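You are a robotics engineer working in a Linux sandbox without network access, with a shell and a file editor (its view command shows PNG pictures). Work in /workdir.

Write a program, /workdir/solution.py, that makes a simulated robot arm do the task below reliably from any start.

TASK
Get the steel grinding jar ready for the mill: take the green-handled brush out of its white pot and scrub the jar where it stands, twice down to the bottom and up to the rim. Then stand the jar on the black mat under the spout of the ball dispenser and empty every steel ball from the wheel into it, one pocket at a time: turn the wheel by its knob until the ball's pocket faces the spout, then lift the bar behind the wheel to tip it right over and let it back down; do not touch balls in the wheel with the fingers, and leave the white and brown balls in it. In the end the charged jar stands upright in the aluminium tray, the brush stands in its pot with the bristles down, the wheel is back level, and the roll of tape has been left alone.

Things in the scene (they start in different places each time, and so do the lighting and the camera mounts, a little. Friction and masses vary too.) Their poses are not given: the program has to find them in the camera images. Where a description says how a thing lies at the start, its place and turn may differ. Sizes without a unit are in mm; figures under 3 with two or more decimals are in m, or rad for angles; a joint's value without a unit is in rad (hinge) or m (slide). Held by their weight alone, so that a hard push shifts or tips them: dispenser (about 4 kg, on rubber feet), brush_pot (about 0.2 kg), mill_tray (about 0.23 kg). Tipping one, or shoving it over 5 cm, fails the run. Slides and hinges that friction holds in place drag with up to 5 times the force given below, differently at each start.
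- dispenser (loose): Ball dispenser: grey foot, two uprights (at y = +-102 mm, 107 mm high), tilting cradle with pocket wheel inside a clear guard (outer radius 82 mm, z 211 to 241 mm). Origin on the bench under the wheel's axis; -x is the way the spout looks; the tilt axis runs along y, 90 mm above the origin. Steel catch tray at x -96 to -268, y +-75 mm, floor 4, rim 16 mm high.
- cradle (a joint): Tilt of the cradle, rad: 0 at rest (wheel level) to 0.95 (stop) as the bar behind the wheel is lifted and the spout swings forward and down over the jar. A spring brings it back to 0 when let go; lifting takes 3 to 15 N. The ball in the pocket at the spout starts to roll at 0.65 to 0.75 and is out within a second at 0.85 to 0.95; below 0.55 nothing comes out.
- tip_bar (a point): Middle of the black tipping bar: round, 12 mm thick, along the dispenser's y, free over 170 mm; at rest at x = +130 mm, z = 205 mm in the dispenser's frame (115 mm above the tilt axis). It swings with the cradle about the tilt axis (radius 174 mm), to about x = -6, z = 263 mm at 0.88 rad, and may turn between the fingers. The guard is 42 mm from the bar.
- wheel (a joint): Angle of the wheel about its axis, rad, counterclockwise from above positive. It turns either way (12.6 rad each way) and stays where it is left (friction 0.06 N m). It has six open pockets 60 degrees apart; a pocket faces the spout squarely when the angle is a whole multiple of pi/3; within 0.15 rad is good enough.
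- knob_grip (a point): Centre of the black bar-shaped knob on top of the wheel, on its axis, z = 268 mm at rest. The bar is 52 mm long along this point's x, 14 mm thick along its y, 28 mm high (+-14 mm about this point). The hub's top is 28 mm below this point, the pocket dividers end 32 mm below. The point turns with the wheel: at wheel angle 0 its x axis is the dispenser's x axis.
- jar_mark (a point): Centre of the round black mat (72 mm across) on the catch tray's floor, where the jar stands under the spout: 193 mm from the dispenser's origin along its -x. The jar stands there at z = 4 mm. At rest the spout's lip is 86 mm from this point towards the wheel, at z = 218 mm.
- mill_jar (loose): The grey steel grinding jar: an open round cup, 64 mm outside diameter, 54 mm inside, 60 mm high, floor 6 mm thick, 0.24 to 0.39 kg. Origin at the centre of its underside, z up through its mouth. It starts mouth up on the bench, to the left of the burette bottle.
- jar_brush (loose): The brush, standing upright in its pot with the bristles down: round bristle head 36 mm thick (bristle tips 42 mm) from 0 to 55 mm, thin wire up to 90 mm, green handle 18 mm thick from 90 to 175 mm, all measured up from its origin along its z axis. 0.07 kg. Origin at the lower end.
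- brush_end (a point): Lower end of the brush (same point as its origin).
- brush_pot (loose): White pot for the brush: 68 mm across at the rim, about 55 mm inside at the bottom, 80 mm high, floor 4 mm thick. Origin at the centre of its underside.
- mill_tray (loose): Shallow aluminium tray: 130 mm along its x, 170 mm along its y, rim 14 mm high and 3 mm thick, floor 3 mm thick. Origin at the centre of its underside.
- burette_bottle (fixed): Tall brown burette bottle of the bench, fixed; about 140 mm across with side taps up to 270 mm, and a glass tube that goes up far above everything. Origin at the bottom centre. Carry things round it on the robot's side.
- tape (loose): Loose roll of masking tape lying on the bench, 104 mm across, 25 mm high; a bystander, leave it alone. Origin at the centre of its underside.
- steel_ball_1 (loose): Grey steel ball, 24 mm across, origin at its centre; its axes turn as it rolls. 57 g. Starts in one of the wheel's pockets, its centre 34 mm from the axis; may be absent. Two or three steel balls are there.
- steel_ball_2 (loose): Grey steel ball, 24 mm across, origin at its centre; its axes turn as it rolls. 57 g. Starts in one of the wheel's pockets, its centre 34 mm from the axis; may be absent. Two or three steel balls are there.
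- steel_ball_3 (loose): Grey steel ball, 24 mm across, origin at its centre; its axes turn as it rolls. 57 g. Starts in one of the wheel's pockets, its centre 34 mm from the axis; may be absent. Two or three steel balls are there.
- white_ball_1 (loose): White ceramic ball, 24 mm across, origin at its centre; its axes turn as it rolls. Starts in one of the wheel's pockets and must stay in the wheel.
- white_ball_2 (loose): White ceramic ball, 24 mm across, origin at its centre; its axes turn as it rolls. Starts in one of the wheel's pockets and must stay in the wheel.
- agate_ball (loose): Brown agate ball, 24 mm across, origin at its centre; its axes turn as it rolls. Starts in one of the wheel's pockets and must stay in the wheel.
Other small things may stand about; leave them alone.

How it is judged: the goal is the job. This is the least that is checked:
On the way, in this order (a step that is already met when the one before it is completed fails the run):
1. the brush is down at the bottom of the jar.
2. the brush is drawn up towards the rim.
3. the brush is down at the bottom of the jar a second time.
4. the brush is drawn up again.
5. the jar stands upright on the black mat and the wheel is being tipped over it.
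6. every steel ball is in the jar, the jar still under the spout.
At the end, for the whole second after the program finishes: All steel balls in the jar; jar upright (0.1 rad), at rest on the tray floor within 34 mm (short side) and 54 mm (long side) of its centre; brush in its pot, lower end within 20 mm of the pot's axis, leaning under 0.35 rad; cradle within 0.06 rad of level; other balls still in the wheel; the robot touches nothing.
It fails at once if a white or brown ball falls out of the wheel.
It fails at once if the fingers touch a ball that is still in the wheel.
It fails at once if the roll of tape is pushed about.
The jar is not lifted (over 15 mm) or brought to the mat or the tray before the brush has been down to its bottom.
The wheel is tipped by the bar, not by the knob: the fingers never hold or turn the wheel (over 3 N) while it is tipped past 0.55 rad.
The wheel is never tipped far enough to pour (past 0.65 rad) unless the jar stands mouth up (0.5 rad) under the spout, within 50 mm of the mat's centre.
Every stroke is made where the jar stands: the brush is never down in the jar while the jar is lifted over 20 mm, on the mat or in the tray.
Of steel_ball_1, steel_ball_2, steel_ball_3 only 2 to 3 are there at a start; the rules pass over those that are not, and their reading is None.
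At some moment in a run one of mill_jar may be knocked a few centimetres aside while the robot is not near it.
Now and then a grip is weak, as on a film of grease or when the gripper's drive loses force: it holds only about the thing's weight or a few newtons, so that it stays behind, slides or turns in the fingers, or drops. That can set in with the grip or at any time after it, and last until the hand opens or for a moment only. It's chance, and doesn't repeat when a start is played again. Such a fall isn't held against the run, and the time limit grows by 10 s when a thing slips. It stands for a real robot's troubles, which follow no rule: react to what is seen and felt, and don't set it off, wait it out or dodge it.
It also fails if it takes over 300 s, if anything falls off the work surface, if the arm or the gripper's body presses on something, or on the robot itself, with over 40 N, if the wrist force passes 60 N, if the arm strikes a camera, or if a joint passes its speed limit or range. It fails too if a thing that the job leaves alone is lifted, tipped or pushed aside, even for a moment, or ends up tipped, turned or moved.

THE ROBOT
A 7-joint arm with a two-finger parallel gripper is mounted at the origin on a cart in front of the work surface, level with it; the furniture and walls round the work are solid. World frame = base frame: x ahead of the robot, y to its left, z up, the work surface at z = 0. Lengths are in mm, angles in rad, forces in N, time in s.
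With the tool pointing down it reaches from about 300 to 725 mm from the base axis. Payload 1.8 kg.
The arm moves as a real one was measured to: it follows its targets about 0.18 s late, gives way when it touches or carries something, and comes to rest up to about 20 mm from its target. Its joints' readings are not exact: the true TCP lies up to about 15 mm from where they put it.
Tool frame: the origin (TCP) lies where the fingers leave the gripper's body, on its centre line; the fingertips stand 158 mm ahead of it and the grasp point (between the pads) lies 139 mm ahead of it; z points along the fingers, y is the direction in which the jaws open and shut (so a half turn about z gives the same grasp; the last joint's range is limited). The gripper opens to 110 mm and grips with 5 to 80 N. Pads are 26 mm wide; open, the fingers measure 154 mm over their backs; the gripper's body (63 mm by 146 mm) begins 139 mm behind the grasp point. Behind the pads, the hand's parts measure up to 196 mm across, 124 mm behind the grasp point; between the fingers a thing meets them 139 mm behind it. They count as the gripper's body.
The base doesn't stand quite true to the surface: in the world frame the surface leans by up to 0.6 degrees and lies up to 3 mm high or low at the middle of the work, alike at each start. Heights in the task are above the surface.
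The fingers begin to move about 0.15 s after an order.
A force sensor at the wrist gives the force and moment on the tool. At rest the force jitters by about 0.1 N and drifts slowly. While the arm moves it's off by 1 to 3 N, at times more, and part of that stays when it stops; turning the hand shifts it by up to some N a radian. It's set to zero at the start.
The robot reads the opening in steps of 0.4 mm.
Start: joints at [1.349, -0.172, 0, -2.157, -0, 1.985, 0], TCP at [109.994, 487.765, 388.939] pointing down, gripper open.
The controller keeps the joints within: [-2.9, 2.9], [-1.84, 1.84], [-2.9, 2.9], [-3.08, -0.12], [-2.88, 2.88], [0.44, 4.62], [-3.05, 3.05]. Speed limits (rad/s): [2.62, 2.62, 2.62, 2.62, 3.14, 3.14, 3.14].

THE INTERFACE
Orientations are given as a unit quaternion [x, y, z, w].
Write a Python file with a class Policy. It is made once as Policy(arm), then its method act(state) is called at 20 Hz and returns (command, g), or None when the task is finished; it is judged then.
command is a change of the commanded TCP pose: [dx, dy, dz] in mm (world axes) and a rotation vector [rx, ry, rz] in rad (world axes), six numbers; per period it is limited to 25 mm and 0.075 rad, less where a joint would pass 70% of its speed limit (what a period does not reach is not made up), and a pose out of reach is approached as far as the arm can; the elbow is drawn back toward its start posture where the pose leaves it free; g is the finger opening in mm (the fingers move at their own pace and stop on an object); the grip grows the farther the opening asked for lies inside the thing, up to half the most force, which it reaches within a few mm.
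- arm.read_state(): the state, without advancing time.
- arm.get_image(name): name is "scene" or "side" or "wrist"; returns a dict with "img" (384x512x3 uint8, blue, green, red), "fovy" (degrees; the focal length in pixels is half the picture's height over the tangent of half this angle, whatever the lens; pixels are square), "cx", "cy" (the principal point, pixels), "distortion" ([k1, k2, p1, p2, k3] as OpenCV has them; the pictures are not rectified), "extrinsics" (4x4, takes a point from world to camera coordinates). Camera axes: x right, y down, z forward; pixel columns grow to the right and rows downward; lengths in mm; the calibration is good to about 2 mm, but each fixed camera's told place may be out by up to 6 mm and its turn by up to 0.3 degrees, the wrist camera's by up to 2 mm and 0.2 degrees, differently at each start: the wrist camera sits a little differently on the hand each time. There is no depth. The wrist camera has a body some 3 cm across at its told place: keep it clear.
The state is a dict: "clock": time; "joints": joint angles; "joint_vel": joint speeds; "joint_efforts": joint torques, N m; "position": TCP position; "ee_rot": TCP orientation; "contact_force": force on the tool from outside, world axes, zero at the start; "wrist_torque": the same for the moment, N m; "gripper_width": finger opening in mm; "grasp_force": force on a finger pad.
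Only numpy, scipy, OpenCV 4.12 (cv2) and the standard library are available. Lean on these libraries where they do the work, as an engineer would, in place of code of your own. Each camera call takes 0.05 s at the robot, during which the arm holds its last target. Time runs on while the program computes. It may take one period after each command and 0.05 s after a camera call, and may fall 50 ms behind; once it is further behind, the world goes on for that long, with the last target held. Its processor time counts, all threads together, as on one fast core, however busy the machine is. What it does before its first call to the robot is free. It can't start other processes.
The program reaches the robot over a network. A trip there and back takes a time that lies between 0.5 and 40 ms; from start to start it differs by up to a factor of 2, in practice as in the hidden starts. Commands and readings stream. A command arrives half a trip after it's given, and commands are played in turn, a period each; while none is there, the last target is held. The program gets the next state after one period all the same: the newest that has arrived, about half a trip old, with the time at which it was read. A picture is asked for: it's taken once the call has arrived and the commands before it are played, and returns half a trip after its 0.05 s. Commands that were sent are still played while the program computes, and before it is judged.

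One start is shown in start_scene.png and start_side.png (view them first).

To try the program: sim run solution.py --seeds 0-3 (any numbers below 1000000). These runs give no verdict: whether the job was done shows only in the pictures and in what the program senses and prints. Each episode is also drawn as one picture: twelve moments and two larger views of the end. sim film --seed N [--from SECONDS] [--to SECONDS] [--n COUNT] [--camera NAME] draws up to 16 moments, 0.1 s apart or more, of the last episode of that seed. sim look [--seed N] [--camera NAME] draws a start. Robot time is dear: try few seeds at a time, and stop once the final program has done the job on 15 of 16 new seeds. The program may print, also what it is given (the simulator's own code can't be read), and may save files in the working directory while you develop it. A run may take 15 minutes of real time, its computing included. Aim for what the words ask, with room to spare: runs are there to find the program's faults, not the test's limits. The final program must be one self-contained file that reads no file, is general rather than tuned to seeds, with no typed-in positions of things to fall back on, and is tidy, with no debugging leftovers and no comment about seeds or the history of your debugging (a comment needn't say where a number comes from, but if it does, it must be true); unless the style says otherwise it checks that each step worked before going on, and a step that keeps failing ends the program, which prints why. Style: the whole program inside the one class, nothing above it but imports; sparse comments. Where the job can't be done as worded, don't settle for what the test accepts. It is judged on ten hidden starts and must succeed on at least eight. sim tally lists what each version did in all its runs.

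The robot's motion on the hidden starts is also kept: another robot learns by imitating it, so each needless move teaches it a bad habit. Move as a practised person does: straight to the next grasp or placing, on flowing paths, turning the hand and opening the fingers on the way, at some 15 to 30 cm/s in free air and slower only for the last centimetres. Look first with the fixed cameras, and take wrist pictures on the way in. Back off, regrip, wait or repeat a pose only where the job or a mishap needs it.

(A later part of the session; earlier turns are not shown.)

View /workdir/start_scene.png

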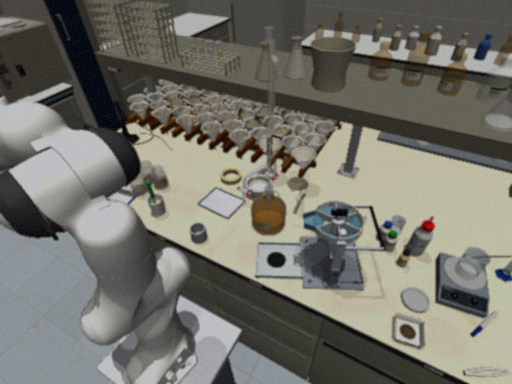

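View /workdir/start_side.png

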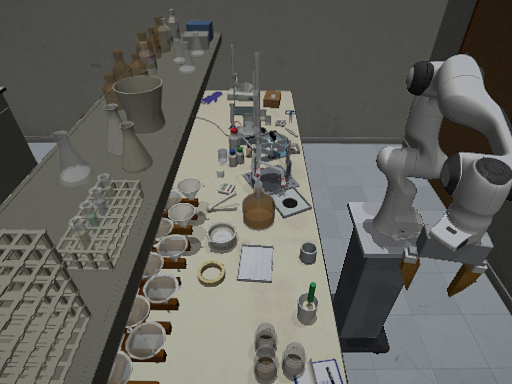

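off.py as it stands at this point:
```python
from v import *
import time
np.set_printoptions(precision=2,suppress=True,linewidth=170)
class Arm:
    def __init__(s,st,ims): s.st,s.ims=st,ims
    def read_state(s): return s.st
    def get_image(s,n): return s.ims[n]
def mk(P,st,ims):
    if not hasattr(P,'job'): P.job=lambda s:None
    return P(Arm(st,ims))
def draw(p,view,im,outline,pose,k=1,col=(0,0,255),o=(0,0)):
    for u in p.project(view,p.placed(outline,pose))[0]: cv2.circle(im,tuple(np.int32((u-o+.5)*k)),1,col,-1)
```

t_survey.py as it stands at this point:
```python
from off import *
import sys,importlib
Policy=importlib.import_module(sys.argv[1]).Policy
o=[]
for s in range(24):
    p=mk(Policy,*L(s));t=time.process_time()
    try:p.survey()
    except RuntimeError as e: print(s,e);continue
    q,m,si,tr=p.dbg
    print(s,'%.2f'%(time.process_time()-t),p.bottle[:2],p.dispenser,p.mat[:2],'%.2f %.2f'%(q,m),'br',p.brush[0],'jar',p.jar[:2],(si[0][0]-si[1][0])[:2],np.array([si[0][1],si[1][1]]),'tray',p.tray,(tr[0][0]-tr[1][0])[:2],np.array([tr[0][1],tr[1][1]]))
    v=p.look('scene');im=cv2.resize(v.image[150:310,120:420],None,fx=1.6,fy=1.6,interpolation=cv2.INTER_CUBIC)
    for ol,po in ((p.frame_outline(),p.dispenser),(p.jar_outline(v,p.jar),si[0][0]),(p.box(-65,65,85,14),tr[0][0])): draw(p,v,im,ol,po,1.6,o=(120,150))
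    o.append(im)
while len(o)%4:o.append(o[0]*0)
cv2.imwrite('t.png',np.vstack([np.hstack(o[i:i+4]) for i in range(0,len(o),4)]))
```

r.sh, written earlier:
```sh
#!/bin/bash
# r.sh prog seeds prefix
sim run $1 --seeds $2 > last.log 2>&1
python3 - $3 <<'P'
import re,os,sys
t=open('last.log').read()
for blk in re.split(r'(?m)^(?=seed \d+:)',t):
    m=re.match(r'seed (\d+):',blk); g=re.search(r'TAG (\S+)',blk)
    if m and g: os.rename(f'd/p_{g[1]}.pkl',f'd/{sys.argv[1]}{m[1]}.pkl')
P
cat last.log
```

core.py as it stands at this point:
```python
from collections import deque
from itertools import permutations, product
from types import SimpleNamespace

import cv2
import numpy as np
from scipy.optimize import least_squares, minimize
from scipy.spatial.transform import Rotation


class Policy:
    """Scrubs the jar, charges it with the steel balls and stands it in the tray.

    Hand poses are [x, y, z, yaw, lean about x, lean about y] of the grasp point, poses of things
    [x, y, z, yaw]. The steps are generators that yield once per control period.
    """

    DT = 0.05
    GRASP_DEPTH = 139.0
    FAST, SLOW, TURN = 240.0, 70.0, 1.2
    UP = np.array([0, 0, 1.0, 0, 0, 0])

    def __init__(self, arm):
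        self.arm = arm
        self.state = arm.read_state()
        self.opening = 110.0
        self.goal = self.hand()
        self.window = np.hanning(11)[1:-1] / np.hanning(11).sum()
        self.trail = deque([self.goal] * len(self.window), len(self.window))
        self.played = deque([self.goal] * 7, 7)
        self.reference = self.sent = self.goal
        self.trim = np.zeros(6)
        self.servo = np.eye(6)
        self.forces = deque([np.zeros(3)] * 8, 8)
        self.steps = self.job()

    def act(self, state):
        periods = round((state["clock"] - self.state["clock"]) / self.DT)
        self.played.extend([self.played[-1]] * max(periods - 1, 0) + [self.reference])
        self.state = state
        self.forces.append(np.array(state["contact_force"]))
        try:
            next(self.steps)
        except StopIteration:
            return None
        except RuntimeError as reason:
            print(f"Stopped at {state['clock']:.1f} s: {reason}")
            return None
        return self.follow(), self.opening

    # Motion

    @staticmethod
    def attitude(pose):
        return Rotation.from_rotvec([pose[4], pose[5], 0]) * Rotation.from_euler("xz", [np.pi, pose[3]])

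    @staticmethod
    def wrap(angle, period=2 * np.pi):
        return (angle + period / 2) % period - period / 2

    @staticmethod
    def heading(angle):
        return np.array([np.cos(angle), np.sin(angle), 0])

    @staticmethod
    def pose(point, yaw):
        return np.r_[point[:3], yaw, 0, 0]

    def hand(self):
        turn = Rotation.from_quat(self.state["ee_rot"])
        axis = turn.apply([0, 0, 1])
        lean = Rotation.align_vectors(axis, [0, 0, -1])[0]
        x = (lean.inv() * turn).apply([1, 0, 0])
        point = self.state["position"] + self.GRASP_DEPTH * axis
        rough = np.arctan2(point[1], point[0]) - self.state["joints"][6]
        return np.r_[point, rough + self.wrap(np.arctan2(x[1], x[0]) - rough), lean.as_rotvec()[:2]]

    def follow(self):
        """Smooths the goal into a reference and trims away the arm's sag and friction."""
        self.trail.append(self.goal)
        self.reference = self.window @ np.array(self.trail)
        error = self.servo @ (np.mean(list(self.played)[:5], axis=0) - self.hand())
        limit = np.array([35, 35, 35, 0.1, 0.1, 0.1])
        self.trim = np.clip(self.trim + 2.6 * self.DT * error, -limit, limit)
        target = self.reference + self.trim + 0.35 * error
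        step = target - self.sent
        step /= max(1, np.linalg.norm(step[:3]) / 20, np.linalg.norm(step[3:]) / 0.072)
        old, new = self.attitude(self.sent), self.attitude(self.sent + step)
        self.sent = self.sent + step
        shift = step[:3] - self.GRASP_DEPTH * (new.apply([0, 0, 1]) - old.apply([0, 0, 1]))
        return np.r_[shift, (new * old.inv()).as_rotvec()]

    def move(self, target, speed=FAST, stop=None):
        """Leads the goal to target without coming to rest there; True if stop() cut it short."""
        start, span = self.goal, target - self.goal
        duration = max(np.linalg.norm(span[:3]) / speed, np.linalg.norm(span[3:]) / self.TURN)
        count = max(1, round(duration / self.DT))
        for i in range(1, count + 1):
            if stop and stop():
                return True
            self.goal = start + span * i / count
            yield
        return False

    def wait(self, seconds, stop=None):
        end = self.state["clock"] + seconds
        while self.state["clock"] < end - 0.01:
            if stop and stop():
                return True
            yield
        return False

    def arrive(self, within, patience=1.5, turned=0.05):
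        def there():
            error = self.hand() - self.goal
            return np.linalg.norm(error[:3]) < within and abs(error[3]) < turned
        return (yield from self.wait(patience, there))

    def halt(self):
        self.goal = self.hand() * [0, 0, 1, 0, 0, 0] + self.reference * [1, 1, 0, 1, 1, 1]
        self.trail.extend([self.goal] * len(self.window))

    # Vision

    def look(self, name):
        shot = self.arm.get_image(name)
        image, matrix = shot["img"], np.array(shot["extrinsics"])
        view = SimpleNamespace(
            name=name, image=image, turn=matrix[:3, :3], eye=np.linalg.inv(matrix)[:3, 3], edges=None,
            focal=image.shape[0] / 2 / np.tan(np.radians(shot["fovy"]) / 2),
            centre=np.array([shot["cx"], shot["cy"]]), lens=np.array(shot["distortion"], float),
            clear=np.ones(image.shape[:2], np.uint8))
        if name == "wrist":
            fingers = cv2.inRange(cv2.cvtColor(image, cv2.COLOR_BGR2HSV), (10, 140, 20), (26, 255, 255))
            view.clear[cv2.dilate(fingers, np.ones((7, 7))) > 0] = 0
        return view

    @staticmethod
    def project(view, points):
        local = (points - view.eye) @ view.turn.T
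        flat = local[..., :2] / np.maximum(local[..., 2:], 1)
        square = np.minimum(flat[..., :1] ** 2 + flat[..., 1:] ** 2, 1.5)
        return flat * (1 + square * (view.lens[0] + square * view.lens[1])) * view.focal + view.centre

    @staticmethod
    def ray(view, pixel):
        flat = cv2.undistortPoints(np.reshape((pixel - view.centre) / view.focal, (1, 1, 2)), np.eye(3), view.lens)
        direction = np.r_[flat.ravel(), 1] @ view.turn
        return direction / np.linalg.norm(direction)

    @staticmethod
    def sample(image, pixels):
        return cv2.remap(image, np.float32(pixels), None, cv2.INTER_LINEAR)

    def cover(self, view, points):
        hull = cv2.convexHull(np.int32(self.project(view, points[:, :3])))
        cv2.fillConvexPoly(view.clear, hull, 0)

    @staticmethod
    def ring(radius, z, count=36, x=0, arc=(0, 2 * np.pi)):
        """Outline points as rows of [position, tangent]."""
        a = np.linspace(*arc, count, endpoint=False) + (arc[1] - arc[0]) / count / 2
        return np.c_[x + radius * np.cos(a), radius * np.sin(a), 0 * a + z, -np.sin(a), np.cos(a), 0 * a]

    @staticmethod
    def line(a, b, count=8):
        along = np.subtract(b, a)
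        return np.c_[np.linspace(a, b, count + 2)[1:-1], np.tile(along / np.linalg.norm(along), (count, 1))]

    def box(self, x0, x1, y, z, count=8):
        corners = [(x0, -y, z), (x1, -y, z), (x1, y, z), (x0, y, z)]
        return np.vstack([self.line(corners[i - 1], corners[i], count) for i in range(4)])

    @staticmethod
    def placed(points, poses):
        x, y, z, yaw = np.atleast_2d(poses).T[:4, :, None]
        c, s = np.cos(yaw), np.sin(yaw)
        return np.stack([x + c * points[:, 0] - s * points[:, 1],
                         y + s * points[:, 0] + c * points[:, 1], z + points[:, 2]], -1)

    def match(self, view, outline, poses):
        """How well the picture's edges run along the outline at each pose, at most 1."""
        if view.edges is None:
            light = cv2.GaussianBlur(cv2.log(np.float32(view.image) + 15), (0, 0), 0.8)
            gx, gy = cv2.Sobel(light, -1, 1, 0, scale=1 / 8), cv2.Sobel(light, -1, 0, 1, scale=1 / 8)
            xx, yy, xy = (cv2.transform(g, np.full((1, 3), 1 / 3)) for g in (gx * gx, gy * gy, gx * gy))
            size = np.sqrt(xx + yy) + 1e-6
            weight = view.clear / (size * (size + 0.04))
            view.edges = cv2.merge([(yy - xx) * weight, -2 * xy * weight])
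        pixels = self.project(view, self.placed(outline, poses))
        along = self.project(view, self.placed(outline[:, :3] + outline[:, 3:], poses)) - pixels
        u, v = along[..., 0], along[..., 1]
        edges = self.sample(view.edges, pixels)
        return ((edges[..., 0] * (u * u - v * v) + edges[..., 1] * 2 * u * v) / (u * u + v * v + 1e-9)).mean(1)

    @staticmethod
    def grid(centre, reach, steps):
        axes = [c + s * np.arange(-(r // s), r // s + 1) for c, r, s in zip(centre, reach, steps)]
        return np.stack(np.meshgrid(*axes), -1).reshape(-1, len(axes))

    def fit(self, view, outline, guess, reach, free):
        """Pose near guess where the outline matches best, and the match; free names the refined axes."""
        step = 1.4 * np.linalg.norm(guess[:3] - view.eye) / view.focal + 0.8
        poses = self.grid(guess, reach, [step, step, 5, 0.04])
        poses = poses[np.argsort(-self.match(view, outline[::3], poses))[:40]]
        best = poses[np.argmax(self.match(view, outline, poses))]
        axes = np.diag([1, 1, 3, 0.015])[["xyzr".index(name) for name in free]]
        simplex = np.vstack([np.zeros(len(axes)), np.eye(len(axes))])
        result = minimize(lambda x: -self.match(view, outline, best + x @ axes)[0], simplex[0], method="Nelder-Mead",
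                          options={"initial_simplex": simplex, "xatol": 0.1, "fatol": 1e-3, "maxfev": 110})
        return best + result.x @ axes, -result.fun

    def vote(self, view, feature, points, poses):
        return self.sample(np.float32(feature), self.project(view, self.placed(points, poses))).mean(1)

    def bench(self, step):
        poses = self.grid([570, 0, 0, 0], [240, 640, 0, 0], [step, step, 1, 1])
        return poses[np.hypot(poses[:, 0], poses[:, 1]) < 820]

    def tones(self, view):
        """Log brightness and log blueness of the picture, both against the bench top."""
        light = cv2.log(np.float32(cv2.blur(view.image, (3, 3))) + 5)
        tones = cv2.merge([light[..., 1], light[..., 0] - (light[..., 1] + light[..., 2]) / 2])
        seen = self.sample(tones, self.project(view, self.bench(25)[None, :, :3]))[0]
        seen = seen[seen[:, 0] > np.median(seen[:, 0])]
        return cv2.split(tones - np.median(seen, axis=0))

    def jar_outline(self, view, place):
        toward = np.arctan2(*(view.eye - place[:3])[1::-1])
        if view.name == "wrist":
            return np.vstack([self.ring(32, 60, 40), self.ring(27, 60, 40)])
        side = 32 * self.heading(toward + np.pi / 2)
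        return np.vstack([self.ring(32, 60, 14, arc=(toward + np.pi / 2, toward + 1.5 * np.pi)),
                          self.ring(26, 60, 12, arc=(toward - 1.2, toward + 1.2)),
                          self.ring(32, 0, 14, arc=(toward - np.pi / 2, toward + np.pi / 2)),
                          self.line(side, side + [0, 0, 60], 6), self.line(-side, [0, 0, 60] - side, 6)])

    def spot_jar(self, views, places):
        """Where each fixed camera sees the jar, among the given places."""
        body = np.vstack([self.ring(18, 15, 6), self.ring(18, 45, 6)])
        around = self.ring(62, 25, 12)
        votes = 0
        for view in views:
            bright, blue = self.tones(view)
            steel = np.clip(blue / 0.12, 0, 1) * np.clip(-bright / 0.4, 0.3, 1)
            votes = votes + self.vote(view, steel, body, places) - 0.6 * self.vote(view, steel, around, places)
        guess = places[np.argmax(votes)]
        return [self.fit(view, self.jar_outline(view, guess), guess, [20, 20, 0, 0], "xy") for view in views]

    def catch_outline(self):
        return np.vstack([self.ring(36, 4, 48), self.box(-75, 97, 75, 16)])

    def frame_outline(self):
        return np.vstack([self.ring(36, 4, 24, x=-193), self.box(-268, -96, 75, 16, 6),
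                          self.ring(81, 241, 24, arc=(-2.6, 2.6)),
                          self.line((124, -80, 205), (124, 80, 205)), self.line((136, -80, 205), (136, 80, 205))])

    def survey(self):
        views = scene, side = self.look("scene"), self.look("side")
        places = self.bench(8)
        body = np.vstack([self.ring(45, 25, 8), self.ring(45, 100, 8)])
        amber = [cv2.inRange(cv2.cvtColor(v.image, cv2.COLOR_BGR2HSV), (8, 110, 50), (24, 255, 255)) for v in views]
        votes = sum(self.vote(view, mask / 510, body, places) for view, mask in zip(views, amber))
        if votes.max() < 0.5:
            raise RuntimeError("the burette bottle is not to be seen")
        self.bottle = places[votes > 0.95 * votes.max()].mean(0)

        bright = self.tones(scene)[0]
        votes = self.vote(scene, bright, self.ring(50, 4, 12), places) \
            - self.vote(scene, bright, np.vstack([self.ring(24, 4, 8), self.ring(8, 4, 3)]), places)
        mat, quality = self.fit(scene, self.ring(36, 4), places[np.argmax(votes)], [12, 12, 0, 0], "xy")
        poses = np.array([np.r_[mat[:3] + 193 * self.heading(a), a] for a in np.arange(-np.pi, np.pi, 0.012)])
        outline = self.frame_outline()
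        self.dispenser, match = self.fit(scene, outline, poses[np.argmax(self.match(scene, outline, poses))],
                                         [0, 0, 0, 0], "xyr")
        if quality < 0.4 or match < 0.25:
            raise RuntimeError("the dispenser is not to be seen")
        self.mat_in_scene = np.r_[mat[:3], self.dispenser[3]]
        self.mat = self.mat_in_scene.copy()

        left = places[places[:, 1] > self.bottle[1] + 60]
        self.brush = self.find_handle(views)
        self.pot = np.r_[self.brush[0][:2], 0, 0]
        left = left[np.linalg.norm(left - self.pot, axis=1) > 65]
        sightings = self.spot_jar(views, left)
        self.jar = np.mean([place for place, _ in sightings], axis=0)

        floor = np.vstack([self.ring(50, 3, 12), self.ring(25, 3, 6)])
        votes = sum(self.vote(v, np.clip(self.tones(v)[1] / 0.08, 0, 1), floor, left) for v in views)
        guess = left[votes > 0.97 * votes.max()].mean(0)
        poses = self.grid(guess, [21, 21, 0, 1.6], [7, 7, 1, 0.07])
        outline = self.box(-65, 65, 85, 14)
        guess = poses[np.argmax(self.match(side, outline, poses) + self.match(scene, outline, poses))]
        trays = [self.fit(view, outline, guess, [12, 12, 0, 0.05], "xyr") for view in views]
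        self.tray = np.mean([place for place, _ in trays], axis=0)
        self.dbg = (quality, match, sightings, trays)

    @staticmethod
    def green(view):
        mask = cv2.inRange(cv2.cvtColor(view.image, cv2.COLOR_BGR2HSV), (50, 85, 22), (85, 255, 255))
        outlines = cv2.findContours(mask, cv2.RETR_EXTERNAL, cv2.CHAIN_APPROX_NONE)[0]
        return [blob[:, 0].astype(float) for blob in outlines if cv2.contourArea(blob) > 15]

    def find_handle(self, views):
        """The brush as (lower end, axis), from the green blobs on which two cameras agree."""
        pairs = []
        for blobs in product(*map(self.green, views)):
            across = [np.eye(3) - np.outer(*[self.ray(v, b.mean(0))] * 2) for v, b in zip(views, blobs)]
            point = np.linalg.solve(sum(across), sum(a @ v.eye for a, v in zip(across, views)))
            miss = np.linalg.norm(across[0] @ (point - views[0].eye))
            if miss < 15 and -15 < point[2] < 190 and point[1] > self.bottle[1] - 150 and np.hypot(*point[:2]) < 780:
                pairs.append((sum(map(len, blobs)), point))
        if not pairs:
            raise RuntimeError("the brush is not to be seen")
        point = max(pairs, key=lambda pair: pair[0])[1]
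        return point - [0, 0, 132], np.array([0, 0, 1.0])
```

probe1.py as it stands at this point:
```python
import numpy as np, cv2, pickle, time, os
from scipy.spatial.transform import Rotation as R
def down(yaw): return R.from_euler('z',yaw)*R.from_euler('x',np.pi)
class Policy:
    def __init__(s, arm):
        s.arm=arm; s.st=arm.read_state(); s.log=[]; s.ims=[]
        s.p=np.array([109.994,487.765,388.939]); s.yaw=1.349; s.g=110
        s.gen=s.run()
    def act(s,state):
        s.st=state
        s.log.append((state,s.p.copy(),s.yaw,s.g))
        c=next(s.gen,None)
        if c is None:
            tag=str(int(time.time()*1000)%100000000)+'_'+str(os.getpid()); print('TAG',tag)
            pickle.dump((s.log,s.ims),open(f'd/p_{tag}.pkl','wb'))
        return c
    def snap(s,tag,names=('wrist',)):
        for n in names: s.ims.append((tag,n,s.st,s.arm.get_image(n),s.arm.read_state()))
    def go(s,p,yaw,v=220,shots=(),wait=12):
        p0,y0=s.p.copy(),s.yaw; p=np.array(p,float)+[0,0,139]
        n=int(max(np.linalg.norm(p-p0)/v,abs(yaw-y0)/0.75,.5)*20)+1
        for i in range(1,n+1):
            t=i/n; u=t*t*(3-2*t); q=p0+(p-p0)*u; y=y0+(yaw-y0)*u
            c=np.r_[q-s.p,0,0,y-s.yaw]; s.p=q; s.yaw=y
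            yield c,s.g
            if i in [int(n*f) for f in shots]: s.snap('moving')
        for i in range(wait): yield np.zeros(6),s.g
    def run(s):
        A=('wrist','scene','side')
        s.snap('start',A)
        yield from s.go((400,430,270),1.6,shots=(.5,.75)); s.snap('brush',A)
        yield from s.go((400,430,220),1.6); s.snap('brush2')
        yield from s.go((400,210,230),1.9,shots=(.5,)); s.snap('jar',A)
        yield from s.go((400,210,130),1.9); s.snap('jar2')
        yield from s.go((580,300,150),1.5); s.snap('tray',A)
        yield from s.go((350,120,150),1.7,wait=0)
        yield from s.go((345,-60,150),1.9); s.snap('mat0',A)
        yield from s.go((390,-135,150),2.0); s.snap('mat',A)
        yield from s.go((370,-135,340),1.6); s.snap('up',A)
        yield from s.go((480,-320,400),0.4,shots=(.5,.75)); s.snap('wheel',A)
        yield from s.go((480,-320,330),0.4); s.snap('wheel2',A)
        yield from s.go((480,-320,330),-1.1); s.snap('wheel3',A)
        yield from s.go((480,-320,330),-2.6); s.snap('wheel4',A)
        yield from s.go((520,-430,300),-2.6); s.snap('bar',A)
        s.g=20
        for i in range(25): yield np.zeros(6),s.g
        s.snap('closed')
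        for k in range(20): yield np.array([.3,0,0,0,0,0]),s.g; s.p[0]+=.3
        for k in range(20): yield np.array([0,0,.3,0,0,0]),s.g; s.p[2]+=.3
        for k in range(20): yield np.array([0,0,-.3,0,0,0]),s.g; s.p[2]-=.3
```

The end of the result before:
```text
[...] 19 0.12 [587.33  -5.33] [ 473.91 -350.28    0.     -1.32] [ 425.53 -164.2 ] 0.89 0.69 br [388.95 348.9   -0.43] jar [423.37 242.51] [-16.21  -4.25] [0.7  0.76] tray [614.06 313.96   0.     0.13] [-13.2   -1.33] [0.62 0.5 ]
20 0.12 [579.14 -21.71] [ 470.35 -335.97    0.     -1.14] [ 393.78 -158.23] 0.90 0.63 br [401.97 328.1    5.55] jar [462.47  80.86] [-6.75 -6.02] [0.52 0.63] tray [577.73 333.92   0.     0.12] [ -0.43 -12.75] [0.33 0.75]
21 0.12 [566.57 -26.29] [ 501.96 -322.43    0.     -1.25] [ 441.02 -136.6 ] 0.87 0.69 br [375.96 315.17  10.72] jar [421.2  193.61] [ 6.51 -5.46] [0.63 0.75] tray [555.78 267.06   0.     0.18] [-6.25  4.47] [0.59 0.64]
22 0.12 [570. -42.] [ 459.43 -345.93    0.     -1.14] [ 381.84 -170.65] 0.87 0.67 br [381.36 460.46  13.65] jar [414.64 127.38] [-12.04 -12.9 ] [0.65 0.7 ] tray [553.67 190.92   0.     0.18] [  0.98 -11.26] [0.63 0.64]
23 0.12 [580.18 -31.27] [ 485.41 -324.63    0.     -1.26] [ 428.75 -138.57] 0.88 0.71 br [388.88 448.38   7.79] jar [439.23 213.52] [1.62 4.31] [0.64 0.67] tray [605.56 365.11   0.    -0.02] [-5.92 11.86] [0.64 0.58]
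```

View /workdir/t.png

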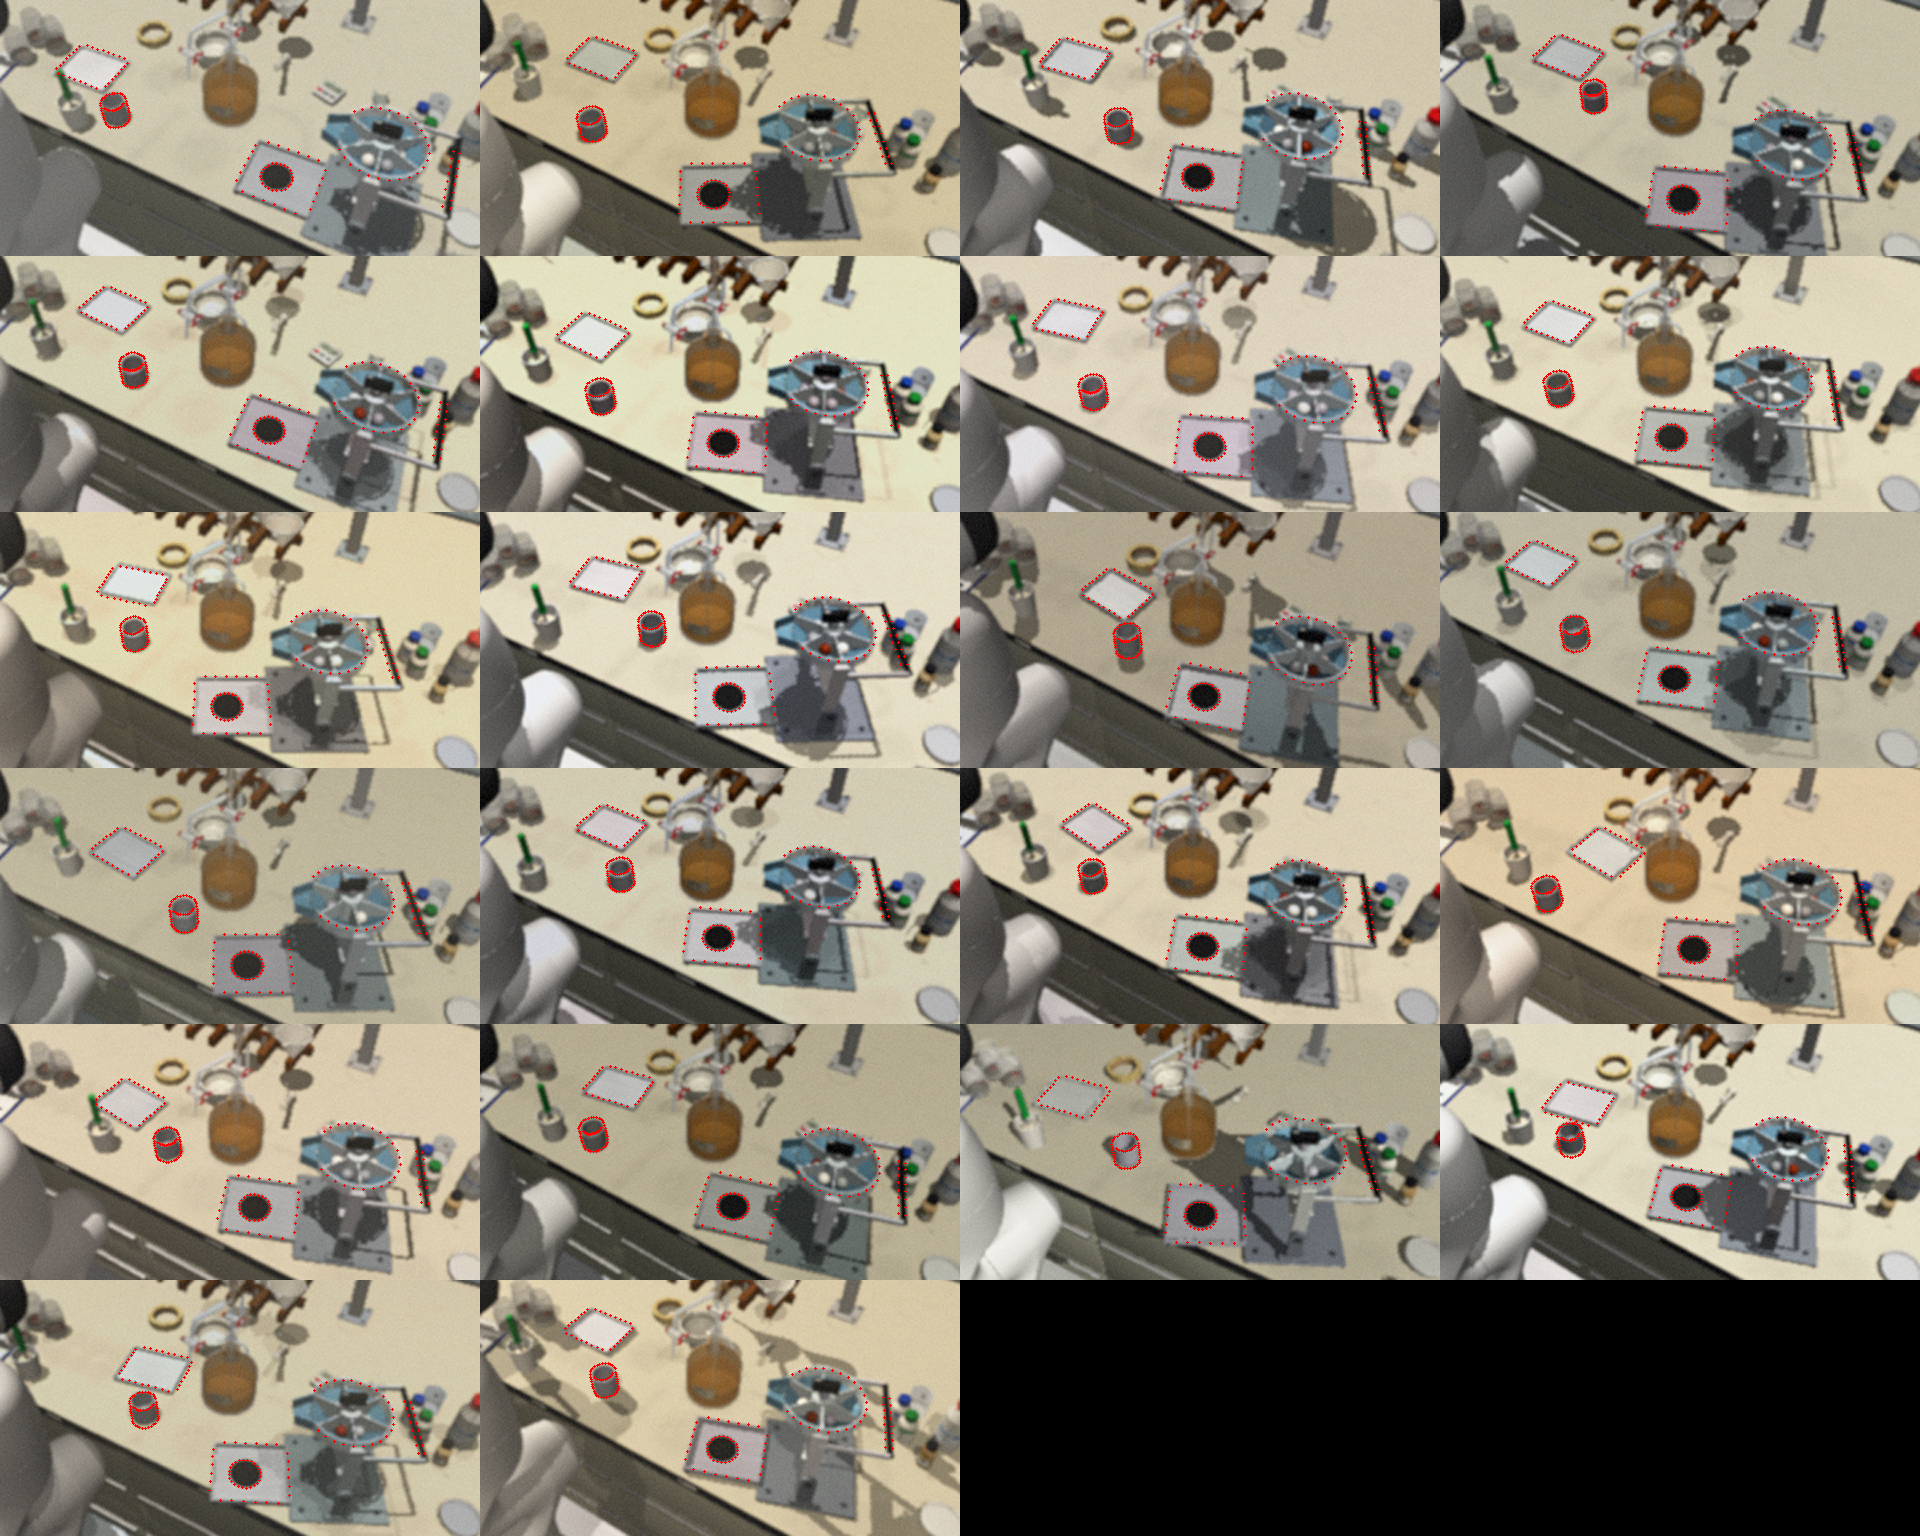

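```bash
cd /workdir; cat > t2.py <<'E'
from off import *
from core import Policy
# bottle edge fit over seeds, radius scan
res=[]
for s in range(24):
    p=mk(Policy,*L(s));r=[]
    for n in ('scene','side'):
        v=p.look(n);g=np.array([580,-35,0,0.]);t=np.arctan2(*(v.eye-g[:3])[1::-1]);best=[]
        for rad in (66,68,70,72,74):
            sd=rad*p.heading(t+np.pi/2)
            ol=np.vstack([p.ring(rad,2,24,arc=(t-1.5,t+1.5)),p.line(sd,sd+[0,0,110],12),p.line(-sd,[0,0,110]-sd,12)])
            q,m=p.fit(v,ol,g,[30,30,0,0],'xy');best.append((m,rad,*q[:2]))
        r+=list(max(best))
    res.append(r)
res=np.array(res);print(res[:8],res.mean(0),res.std(0))
log,ims=pickle.load(open('d/a1.pkl','rb'))
c=[x[3] for x in ims if x[1]=='wrist'][11]
st,im=L(1)
a=cv2.resize(c['img'][0:160,340:512],None,fx=4,fy=4,interpolation=cv2.INTER_CUBIC)
b=cv2.resize(im['scene']['img'][150:230,220:300],None,fx=8,fy=8,interpolation=cv2.INTER_CUBIC)
d=cv2.resize(im['side']['img'][140:220,230:300],None,fx=8,fy=8,interpolation=cv2.INTER_CUBIC)
for P in ([489.9,40.7,249.2],[484.4,-4.9,248.3],[479.1,23.2,183.9],[494,12.8,303.9],[582,-31,186]):
    for I,cc,o,k in ((a,c,(340,0),4),(b,im['scene'],(220,150),8),(d,im['side'],(230,140),8)): cv2.circle(I,tuple(np.int32((proj(cc,P)-o+.5)*k)),4,(255,0,0),-1)
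e=cv2.resize(L(12)[1]['scene']['img'][140:300,90:200],None,fx=4,fy=4)
cv2.imwrite('t.png',np.hstack([a,b,d,e]))
E
python3 t2.py
```

View /workdir/t.png

```text
[[  0.82  68.   582.75 -27.38   0.84  68.   576.94 -23.79]
 [  0.84  68.   586.48 -26.18   0.85  70.   576.77 -39.73]
 [  0.85  68.   582.14 -19.94   0.84  70.   587.54 -23.68]
 [  0.85  68.   583.81 -26.2    0.84  70.   577.98 -42.48]
 [  0.84  68.   579.04 -25.54   0.81  68.   580.68 -27.87]
 [  0.86  68.   585.28 -25.81   0.82  70.   580.05 -35.38]
 [  0.84  68.   589.   -22.12   0.86  70.   579.34 -31.93]
 [  0.84  68.   579.58 -27.35   0.84  70.   580.75 -33.38]] [  0.84  68.   584.31 -25.29   0.82  69.5  580.   -34.15] [0.02 0.   4.78 2.93 0.03 0.87 4.31 6.85]
```

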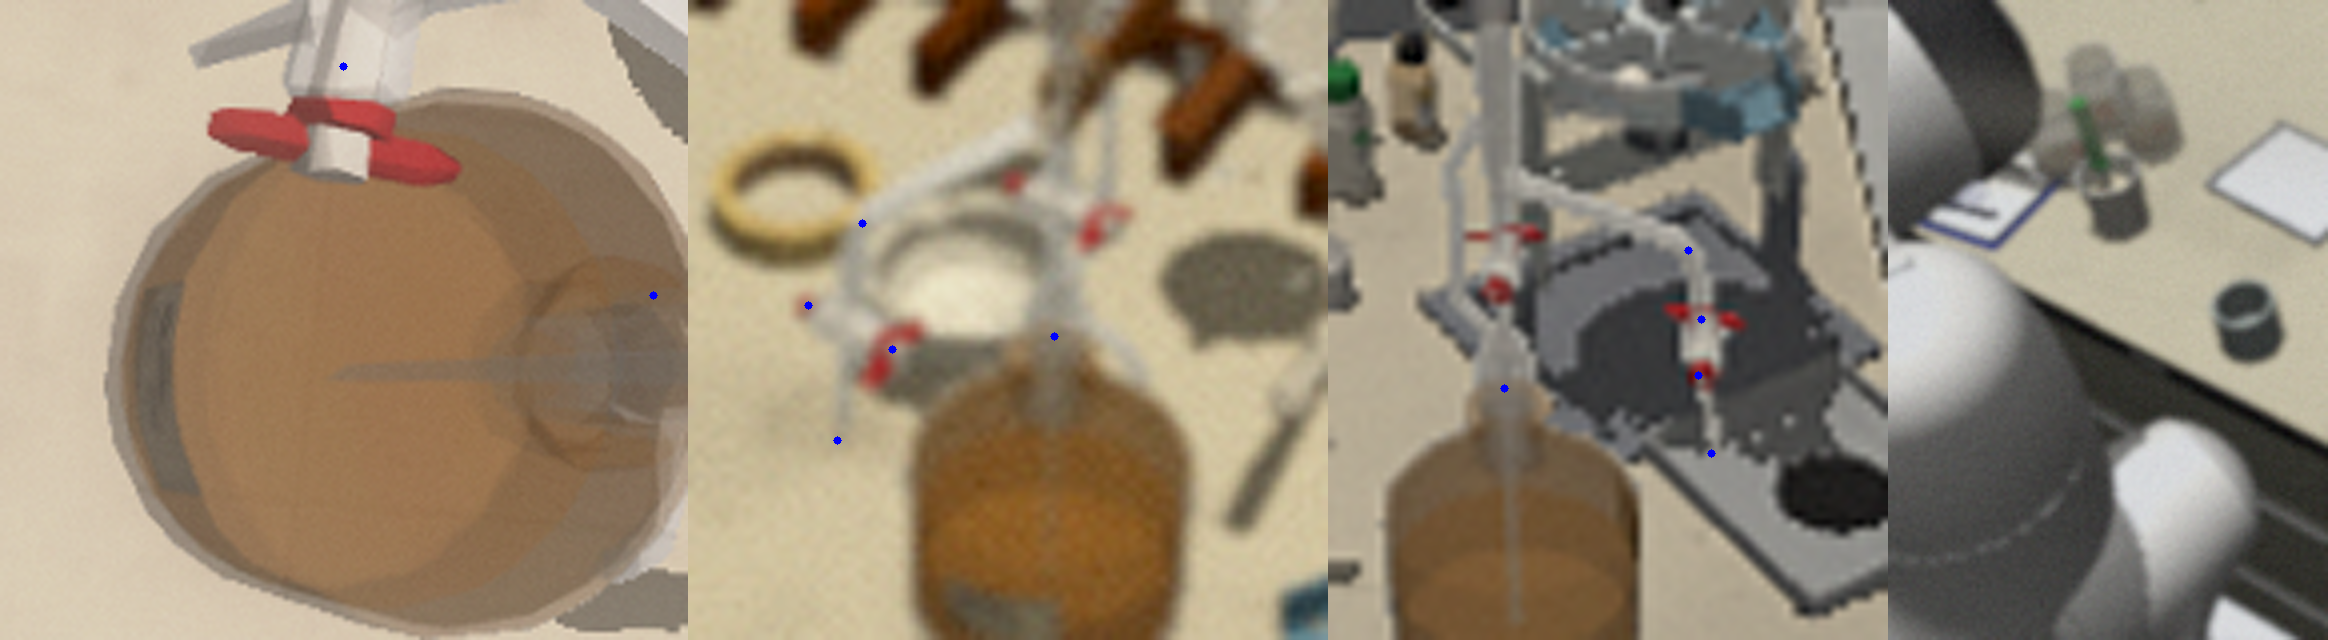

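```bash
cd /workdir; python3 - <<'E'
s=open('core.py').read()
a=s.index("        body = np.vstack([self.ring(45, 25, 8)");b=s.index("        bright = self.tones(scene)[0]")
s=s[:a]+'''        body = np.vstack([self.ring(45, 25, 8), self.ring(45, 100, 8)])
        votes = sum(self.vote(view, np.clip(-self.tones(view)[1], 0, 0.4), body, places) for view in views)
        guess = places[votes > 0.95 * votes.max()].mean(0)
        bottles = [self.fit(view, self.flanks(view, guess, 69, 110), guess, [35, 35, 0, 0], "xy") for view in views]
        self.bottle = np.mean([place for place, _ in bottles], axis=0)

'''+s[b:]
a=s.index("    def jar_outline");b=s.index("    def spot_jar")
s=s[:a]+'''    def flanks(self, view, place, radius, height):
        """Foot and sides of an upright cylinder as the camera sees them."""
        toward = np.arctan2(*(view.eye - place[:3])[1::-1])
        side, up = radius * self.heading(toward + np.pi / 2), np.array([0, 0, height])
        return np.vstack([self.ring(radius, 0, 16, arc=(toward - np.pi / 2, toward + np.pi / 2)),
                          self.line(side, up + side, 7), self.line(-side, up - side, 7)])

    def jar_outline(self, view, place):
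        if view.name == "wrist":
            return np.vstack([self.ring(32, 60, 40), self.ring(27, 60, 40)])
        toward = np.arctan2(*(view.eye - place[:3])[1::-1])
        return np.vstack([self.ring(32, 60, 14, arc=(toward + np.pi / 2, toward + 1.5 * np.pi)),
                          self.ring(26, 60, 12, arc=(toward - 1.2, toward + 1.2)), self.flanks(view, place, 32, 60)])

'''+s[b:]
s=s.replace('''        mask = cv2.inRange(cv2.cvtColor(view.image, cv2.COLOR_BGR2HSV), (50, 85, 22), (85, 255, 255))
''','''        blue, green, red = cv2.split(np.float32(view.image))
        mask = np.uint8(green > 1.17 * np.maximum(blue, red) + 5)
''')
open('core.py','w').write(s)
E
python3 t_survey.py core | cut -c1-150
cat > wrap.py <<'E'


_P=Policy
class Policy(_P):
    def __init__(s,arm):
        import time,os
        s._log=[];s._ims=[];s._notes=[]
        class A:
            def read_state(_): return arm.read_state()
            def get_image(_,n):
                import sys
                i=arm.get_image(n);f=sys._getframe(2);s._ims.append((f.f_code.co_name,n,s.state,i));return i
        super().__init__(A())
    def act(s,state):
        import time,os,pickle,traceback
        try: c=super().act(state)
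        except Exception: traceback.print_exc(file=__import__('sys').stdout);c=None
        g=s.steps;n=[]
        while g is not None and getattr(g,'gi_frame',None): n.append(g.gi_code.co_name);g=g.gi_yieldfrom
        s._log.append((state,s.goal.copy(),s.reference.copy(),s.sent.copy(),np.mean(list(s.played)[:5],axis=0),s.hand(),s.opening,n))
        if c is None:
            tag=str(int(time.time()*1000)%100000000)+'_'+str(os.getpid()); print('TAG',tag)
            pickle.dump((s._log,s._ims),open(f'd/p_{tag}.pkl','wb'))
        return c
E
cat core.py > probe2.py; cat >> probe2.py <<'E'

    def job(self):
        self.survey(); d=self.dispenser; self.opening=92
        at=lambda x,z,f: self.pose(d[:3]+x*self.heading(d[3])+[0,0,z],d[3]+f)
        yield from self.move(self.pose([300,80,350],1.6),300)
        yield from self.move(at(-193,350,np.pi),300)
        yield from self.move(at(-60,370,np.pi))
        yield from self.move(at(0,350,np.pi),150)
        self.look('wrist')
        yield from self.move(at(0,325,np.pi),70)
        self.look('wrist')
        yield from self.move(at(0,325,np.pi/2))
        self.look('wrist')
        yield from self.wait(.6)
        self.look('wrist')
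E
cat wrap.py >> probe2.py; time ./r.sh probe2.py 0-31 b | grep -v TAG | grep -v printed | grep -v drawn| paste - - | cut -c1-170
```

```text
0 0.14 [580.77 -26.59] [ 442.8  -414.05    0.     -1.54] [ 437.66 -220.3 ] 0.87 0.69 br [361.93 302.33   3.82] jar [419.35 222.86] [ -2.3  -16.06] [0.
1 0.12 [583.28 -32.88] [ 480.39 -306.18    0.     -1.07] [ 387.57 -137.13] 0.85 0.71 br [433.98 440.05   7.03] jar [400.8  209.68] [8.03 7.51] [0.67 0
2 0.12 [585.88 -21.7 ] [ 461.78 -334.53    0.     -1.26] [ 405.82 -150.53] 0.90 0.74 br [418.71 333.91   1.8 ] jar [430.67  86.76] [-11.74 -12.  ] [0.
3 0.12 [582.32 -34.11] [ 458.62 -343.24    0.     -1.14] [ 379.36 -167.65] 0.89 0.73 br [371.87 373.4    5.42] jar [505.17 174.54] [1.66 0.58] [0.72 0
4 0.13 [580.47 -26.83] [ 471.42 -394.97    0.     -1.48] [ 454.65 -202.2 ] 0.87 0.72 br [405.33 421.44   6.02] jar [436.82 166.22] [-4.17 -2.69] [0.72
5 0.12 [583.68 -32.18] [ 496.57 -314.31    0.     -1.21] [ 428.98 -133.18] 0.90 0.75 br [400.29 378.87   6.47] jar [394.65 183.2 ] [ 1.37 -1.13] [0.74
6 0.13 [585.47 -27.69] [ 485.78 -335.94    0.     -1.19] [ 414.81 -155.03] 0.88 0.70 br [417.5  380.05   7.85] jar [404.46 159.72] [ 4.34 -3.65] [0.71
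7 0.13 [581.5  -31.15] [ 480.05 -308.84    0.     -1.23] [ 417.13 -127.87] 0.88 0.74 br [403.8  357.57   6.13] jar [406.04 180.19] [-3.46 -4.61] [0.75
8 0.13 [584.59 -37.72] [ 477.8  -305.3     0.     -1.09] [ 389.6  -135.05] 0.88 0.72 br [388.44 301.93  11.18] jar [442.92 156.71] [12.44 12.97] [0.69
9 0.13 [584.28 -21.55] [ 496.05 -336.82    0.     -1.1 ] [ 408.63 -164.55] 0.90 0.70 br [375.12 315.72   2.38] jar [487.16  87.89] [ -2.01 -10.97] [0.
10 0.13 [586.  -23.7] [ 507.28 -340.49    0.     -1.25] [ 445.2  -157.08] 0.87 0.66 br [435.51 375.4    8.01] jar [431.11  94.43] [ -1.15 -14.82] [0.6
11 0.13 [583.28 -33.73] [ 450.85 -332.69    0.     -1.28] [ 397.91 -147.17] 0.90 0.73 br [400.07 391.27   2.12] jar [436.27  86.62] [-21.91  -6.64] [0
12 the brush is not to be seen
13 0.13 [580.45 -32.33] [ 497.09 -311.6     0.     -1.21] [ 430.98 -129.77] 0.90 0.70 br [391.78 314.89   7.88] jar [410.32 133.95] [0.73 1.83] [0.71 
14 0.13 [585.12 -28.14] [ 496.4  -331.17    0.     -1.08] [ 405.39 -161.04] 0.86 0.65 br [453.7  386.22   9.13] jar [442.9   24.84] [-11.   -4.2] [0.6
15 0.13 [580.49 -31.06] [ 511.25 -315.76    0.     -1.18] [ 439.15 -137.  ] 0.90 0.74 br [361.48 349.73   2.01] jar [473.89 169.47] [  4.8  -13.51] [0
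16 0.12 [585.57 -32.45] [ 482.13 -330.89    0.     -1.21] [ 414.52 -150.14] 0.90 0.75 br [396.15 338.13   8.61] jar [441.71 181.96] [ 1.18 11.94] [0.7
17 0.13 [582.63 -33.49] [ 498.66 -343.44    0.     -1.19] [ 427.62 -162.93] 0.89 0.69 br [422.83 342.07  13.36] jar [379.1  216.87] [4.97 8.55] [0.73 
18 0.13 [583.94 -27.71] [ 491.29 -342.87    0.     -1.27] [ 434.43 -158.96] 0.87 0.68 br [418.75 274.94   1.82] jar [480.13 119.38] [ -1.51 -17.83] [0
19 0.13 [582.56 -28.78] [ 473.91 -350.28    0.     -1.32] [ 425.53 -164.2 ] 0.89 0.69 br [388.99 348.85   0.62] jar [423.24 242.53] [-15.98  -4.23] [0
20 0.13 [590.54 -32.03] [ 470.35 -335.97    0.     -1.14] [ 393.78 -158.23] 0.90 0.63 br [402.34 327.88   5.32] jar [462.48  80.91] [-6.91 -6.13] [0.5
21 0.13 [583.3 -27. ] [ 501.96 -322.43    0.     -1.25] [ 441.02 -136.6 ] 0.87 0.69 br [375.95 314.64  11.15] jar [421.16 193.6 ] [ 7.25 -4.58] [0.63 
22 0.13 [576.46 -31.54] [ 459.43 -345.93    0.     -1.14] [ 381.84 -170.65] 0.87 0.67 br [388.73 475.96  -1.31] jar [414.97 127.44] [-11.66 -12.62] [0
23 0.13 [582.84 -31.82] [ 485.41 -324.63    0.     -1.26] [ 428.75 -138.57] 0.88 0.71 br [389.26 449.46   8.36] jar [439.25 213.52] [1.72 4.15] [0.65 
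seed 0: ran (7.51 s, 0.1 s of it while the program computed)	  peaks (forces smoothed over 0.04 s; joint_speed as a share of its limit): {'wrist_N': 2.3, 'joint_speed': 0
seed 1: ran (7.21 s, 0.1 s of it while the program computed)	  peaks (forces smoothed over 0.04 s; joint_speed as a share of its limit): {'wrist_N': 2.31, 'joint_speed': 
seed 2: ran (7.25 s, 0.09 s of it while the program computed)	  peaks (forces smoothed over 0.04 s; joint_speed as a share of its limit): {'wrist_N': 2.3, 'joint_speed': 
seed 3: ran (7.27 s, 0.11 s of it while the program computed)	  peaks (forces smoothed over 0.04 s; joint_speed as a share of its limit): {'wrist_N': 2.3, 'joint_speed': 
seed 4: ran (7.46 s, 0.1 s of it while the program computed)	  peaks (forces smoothed over 0.04 s; joint_speed as a share of its limit): {'wrist_N': 2.3, 'joint_speed': 0
seed 5: ran (7.25 s, 0.09 s of it while the program computed)	  peaks (forces smoothed over 0.04 s; joint_speed as a share of its limit): {'wrist_N': 2.3, 'joint_speed': 
seed 6: ran (7.29 s, 0.08 s of it while the program computed)	  peaks (forces smoothed over 0.04 s; joint_speed as a share of its limit): {'wrist_N': 2.31, 'joint_speed':
seed 7: ran (7.21 s, 0.1 s of it while the program computed)	  peaks (forces smoothed over 0.04 s; joint_speed as a share of its limit): {'wrist_N': 2.3, 'joint_speed': 0
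seed 8: ran (7.16 s, 0.1 s of it while the program computed)	  peaks (forces smoothed over 0.04 s; joint_speed as a share of its limit): {'wrist_N': 2.3, 'joint_speed': 0
seed 9: ran (7.29 s, 0.08 s of it while the program computed)	  peaks (forces smoothed over 0.04 s; joint_speed as a share of its limit): {'wrist_N': 2.3, 'joint_speed': 
seed 10: ran (7.36 s, 0.1 s of it while the program computed)	  peaks (forces smoothed over 0.04 s; joint_speed as a share of its limit): {'wrist_N': 2.3, 'joint_speed': 
seed 11: ran (7.22 s, 0.1 s of it while the program computed)	  peaks (forces smoothed over 0.04 s; joint_speed as a share of its limit): {'wrist_N': 2.3, 'joint_speed': 
seed 12: ran (1.4 s)	  peaks (forces smoothed over 0.04 s; joint_speed as a share of its limit): {'wrist_N': 0.05, 'joint_speed': 0.0}
    Stopped at 0.0 s: the brush is not to be seen	seed 13: ran (7.19 s, 0.08 s of it while the program computed)
  peaks (forces smoothed over 0.04 s; joint_speed as a share of its limit): {'wrist_N': 2.3, 'joint_speed': 0.4}	seed 14: ran (7.29 s, 0.08 s of it while the program comp
  peaks (forces smoothed over 0.04 s; joint_speed as a share of its limit): {'wrist_N': 2.3, 'joint_speed': 0.41}	seed 15: ran (7.24 s, 0.08 s of it while the program com
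  peaks (forces smoothed over 0.04 s; joint_speed as a share of its limit): {'wrist_N': 2.3, 'joint_speed': 0.4}	seed 16: ran (7.27 s, 0.11 s of it while the program comp
  peaks (forces smoothed over 0.04 s; joint_speed as a share of its limit): {'wrist_N': 2.3, 'joint_speed': 0.4}	seed 17: ran (7.3 s, 0.09 s of it while the program compu
  peaks (forces smoothed over 0.04 s; joint_speed as a share of its limit): {'wrist_N': 2.3, 'joint_speed': 0.4}	seed 18: ran (7.3 s, 0.09 s of it while the program compu
  peaks (forces smoothed over 0.04 s; joint_speed as a share of its limit): {'wrist_N': 2.31, 'joint_speed': 0.4}	seed 19: ran (7.3 s, 0.09 s of it while the program comp
  peaks (forces smoothed over 0.04 s; joint_speed as a share of its limit): {'wrist_N': 2.3, 'joint_speed': 0.4}	seed 20: ran (7.26 s, 0.1 s of it while the program compu
  peaks (forces smoothed over 0.04 s; joint_speed as a share of its limit): {'wrist_N': 2.3, 'joint_speed': 0.39}	seed 21: ran (7.25 s, 0.09 s of it while the program com
  peaks (forces smoothed over 0.04 s; joint_speed as a share of its limit): {'wrist_N': 2.31, 'joint_speed': 0.4}	seed 22: ran (7.29 s, 0.08 s of it while the program com
  peaks (forces smoothed over 0.04 s; joint_speed as a share of its limit): {'wrist_N': 2.31, 'joint_speed': 0.39}	seed 23: ran (7.26 s, 0.1 s of it while the program com
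  peaks (forces smoothed over 0.04 s; joint_speed as a share of its limit): {'wrist_N': 2.31, 'joint_speed': 0.4}	seed 24: ran (7.26 s, 0.1 s of it while the program comp
  peaks (forces smoothed over 0.04 s; joint_speed as a share of its limit): {'wrist_N': 2.31, 'joint_speed': 0.39}	seed 25: ran (7.3 s, 0.09 s of it while the program com
  peaks (forces smoothed over 0.04 s; joint_speed as a share of its limit): {'wrist_N': 2.3, 'joint_speed': 0.39}	seed 26: ran (7.25 s, 0.09 s of it while the program com
  peaks (forces smoothed over 0.04 s; joint_speed as a share of its limit): {'wrist_N': 2.3, 'joint_speed': 0.39}	seed 27: ran (7.31 s, 0.1 s of it while the program comp
  peaks (forces smoothed over 0.04 s; joint_speed as a share of its limit): {'wrist_N': 2.31, 'joint_speed': 0.4}	seed 28: ran (7.11 s, 0.1 s of it while the program comp
  peaks (forces smoothed over 0.04 s; joint_speed as a share of its limit): {'wrist_N': 2.3, 'joint_speed': 0.39}	seed 29: ran (7.26 s, 0.1 s of it while the program comp
  peaks (forces smoothed over 0.04 s; joint_speed as a share of its limit): {'wrist_N': 2.3, 'joint_speed': 0.39}	seed 30: ran (7.24 s, 0.08 s of it while the program com
  peaks (forces smoothed over 0.04 s; joint_speed as a share of its limit): {'wrist_N': 2.3, 'joint_speed': 0.39}	seed 31: ran (7.36 s, 0.09 s of it while the program com
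  peaks (forces smoothed over 0.04 s; joint_speed as a share of its limit): {'wrist_N': 2.3, 'joint_speed': 0.42}	32 run

real	3m42.470s
user	0m0.072s
sys	0m0.008s
```

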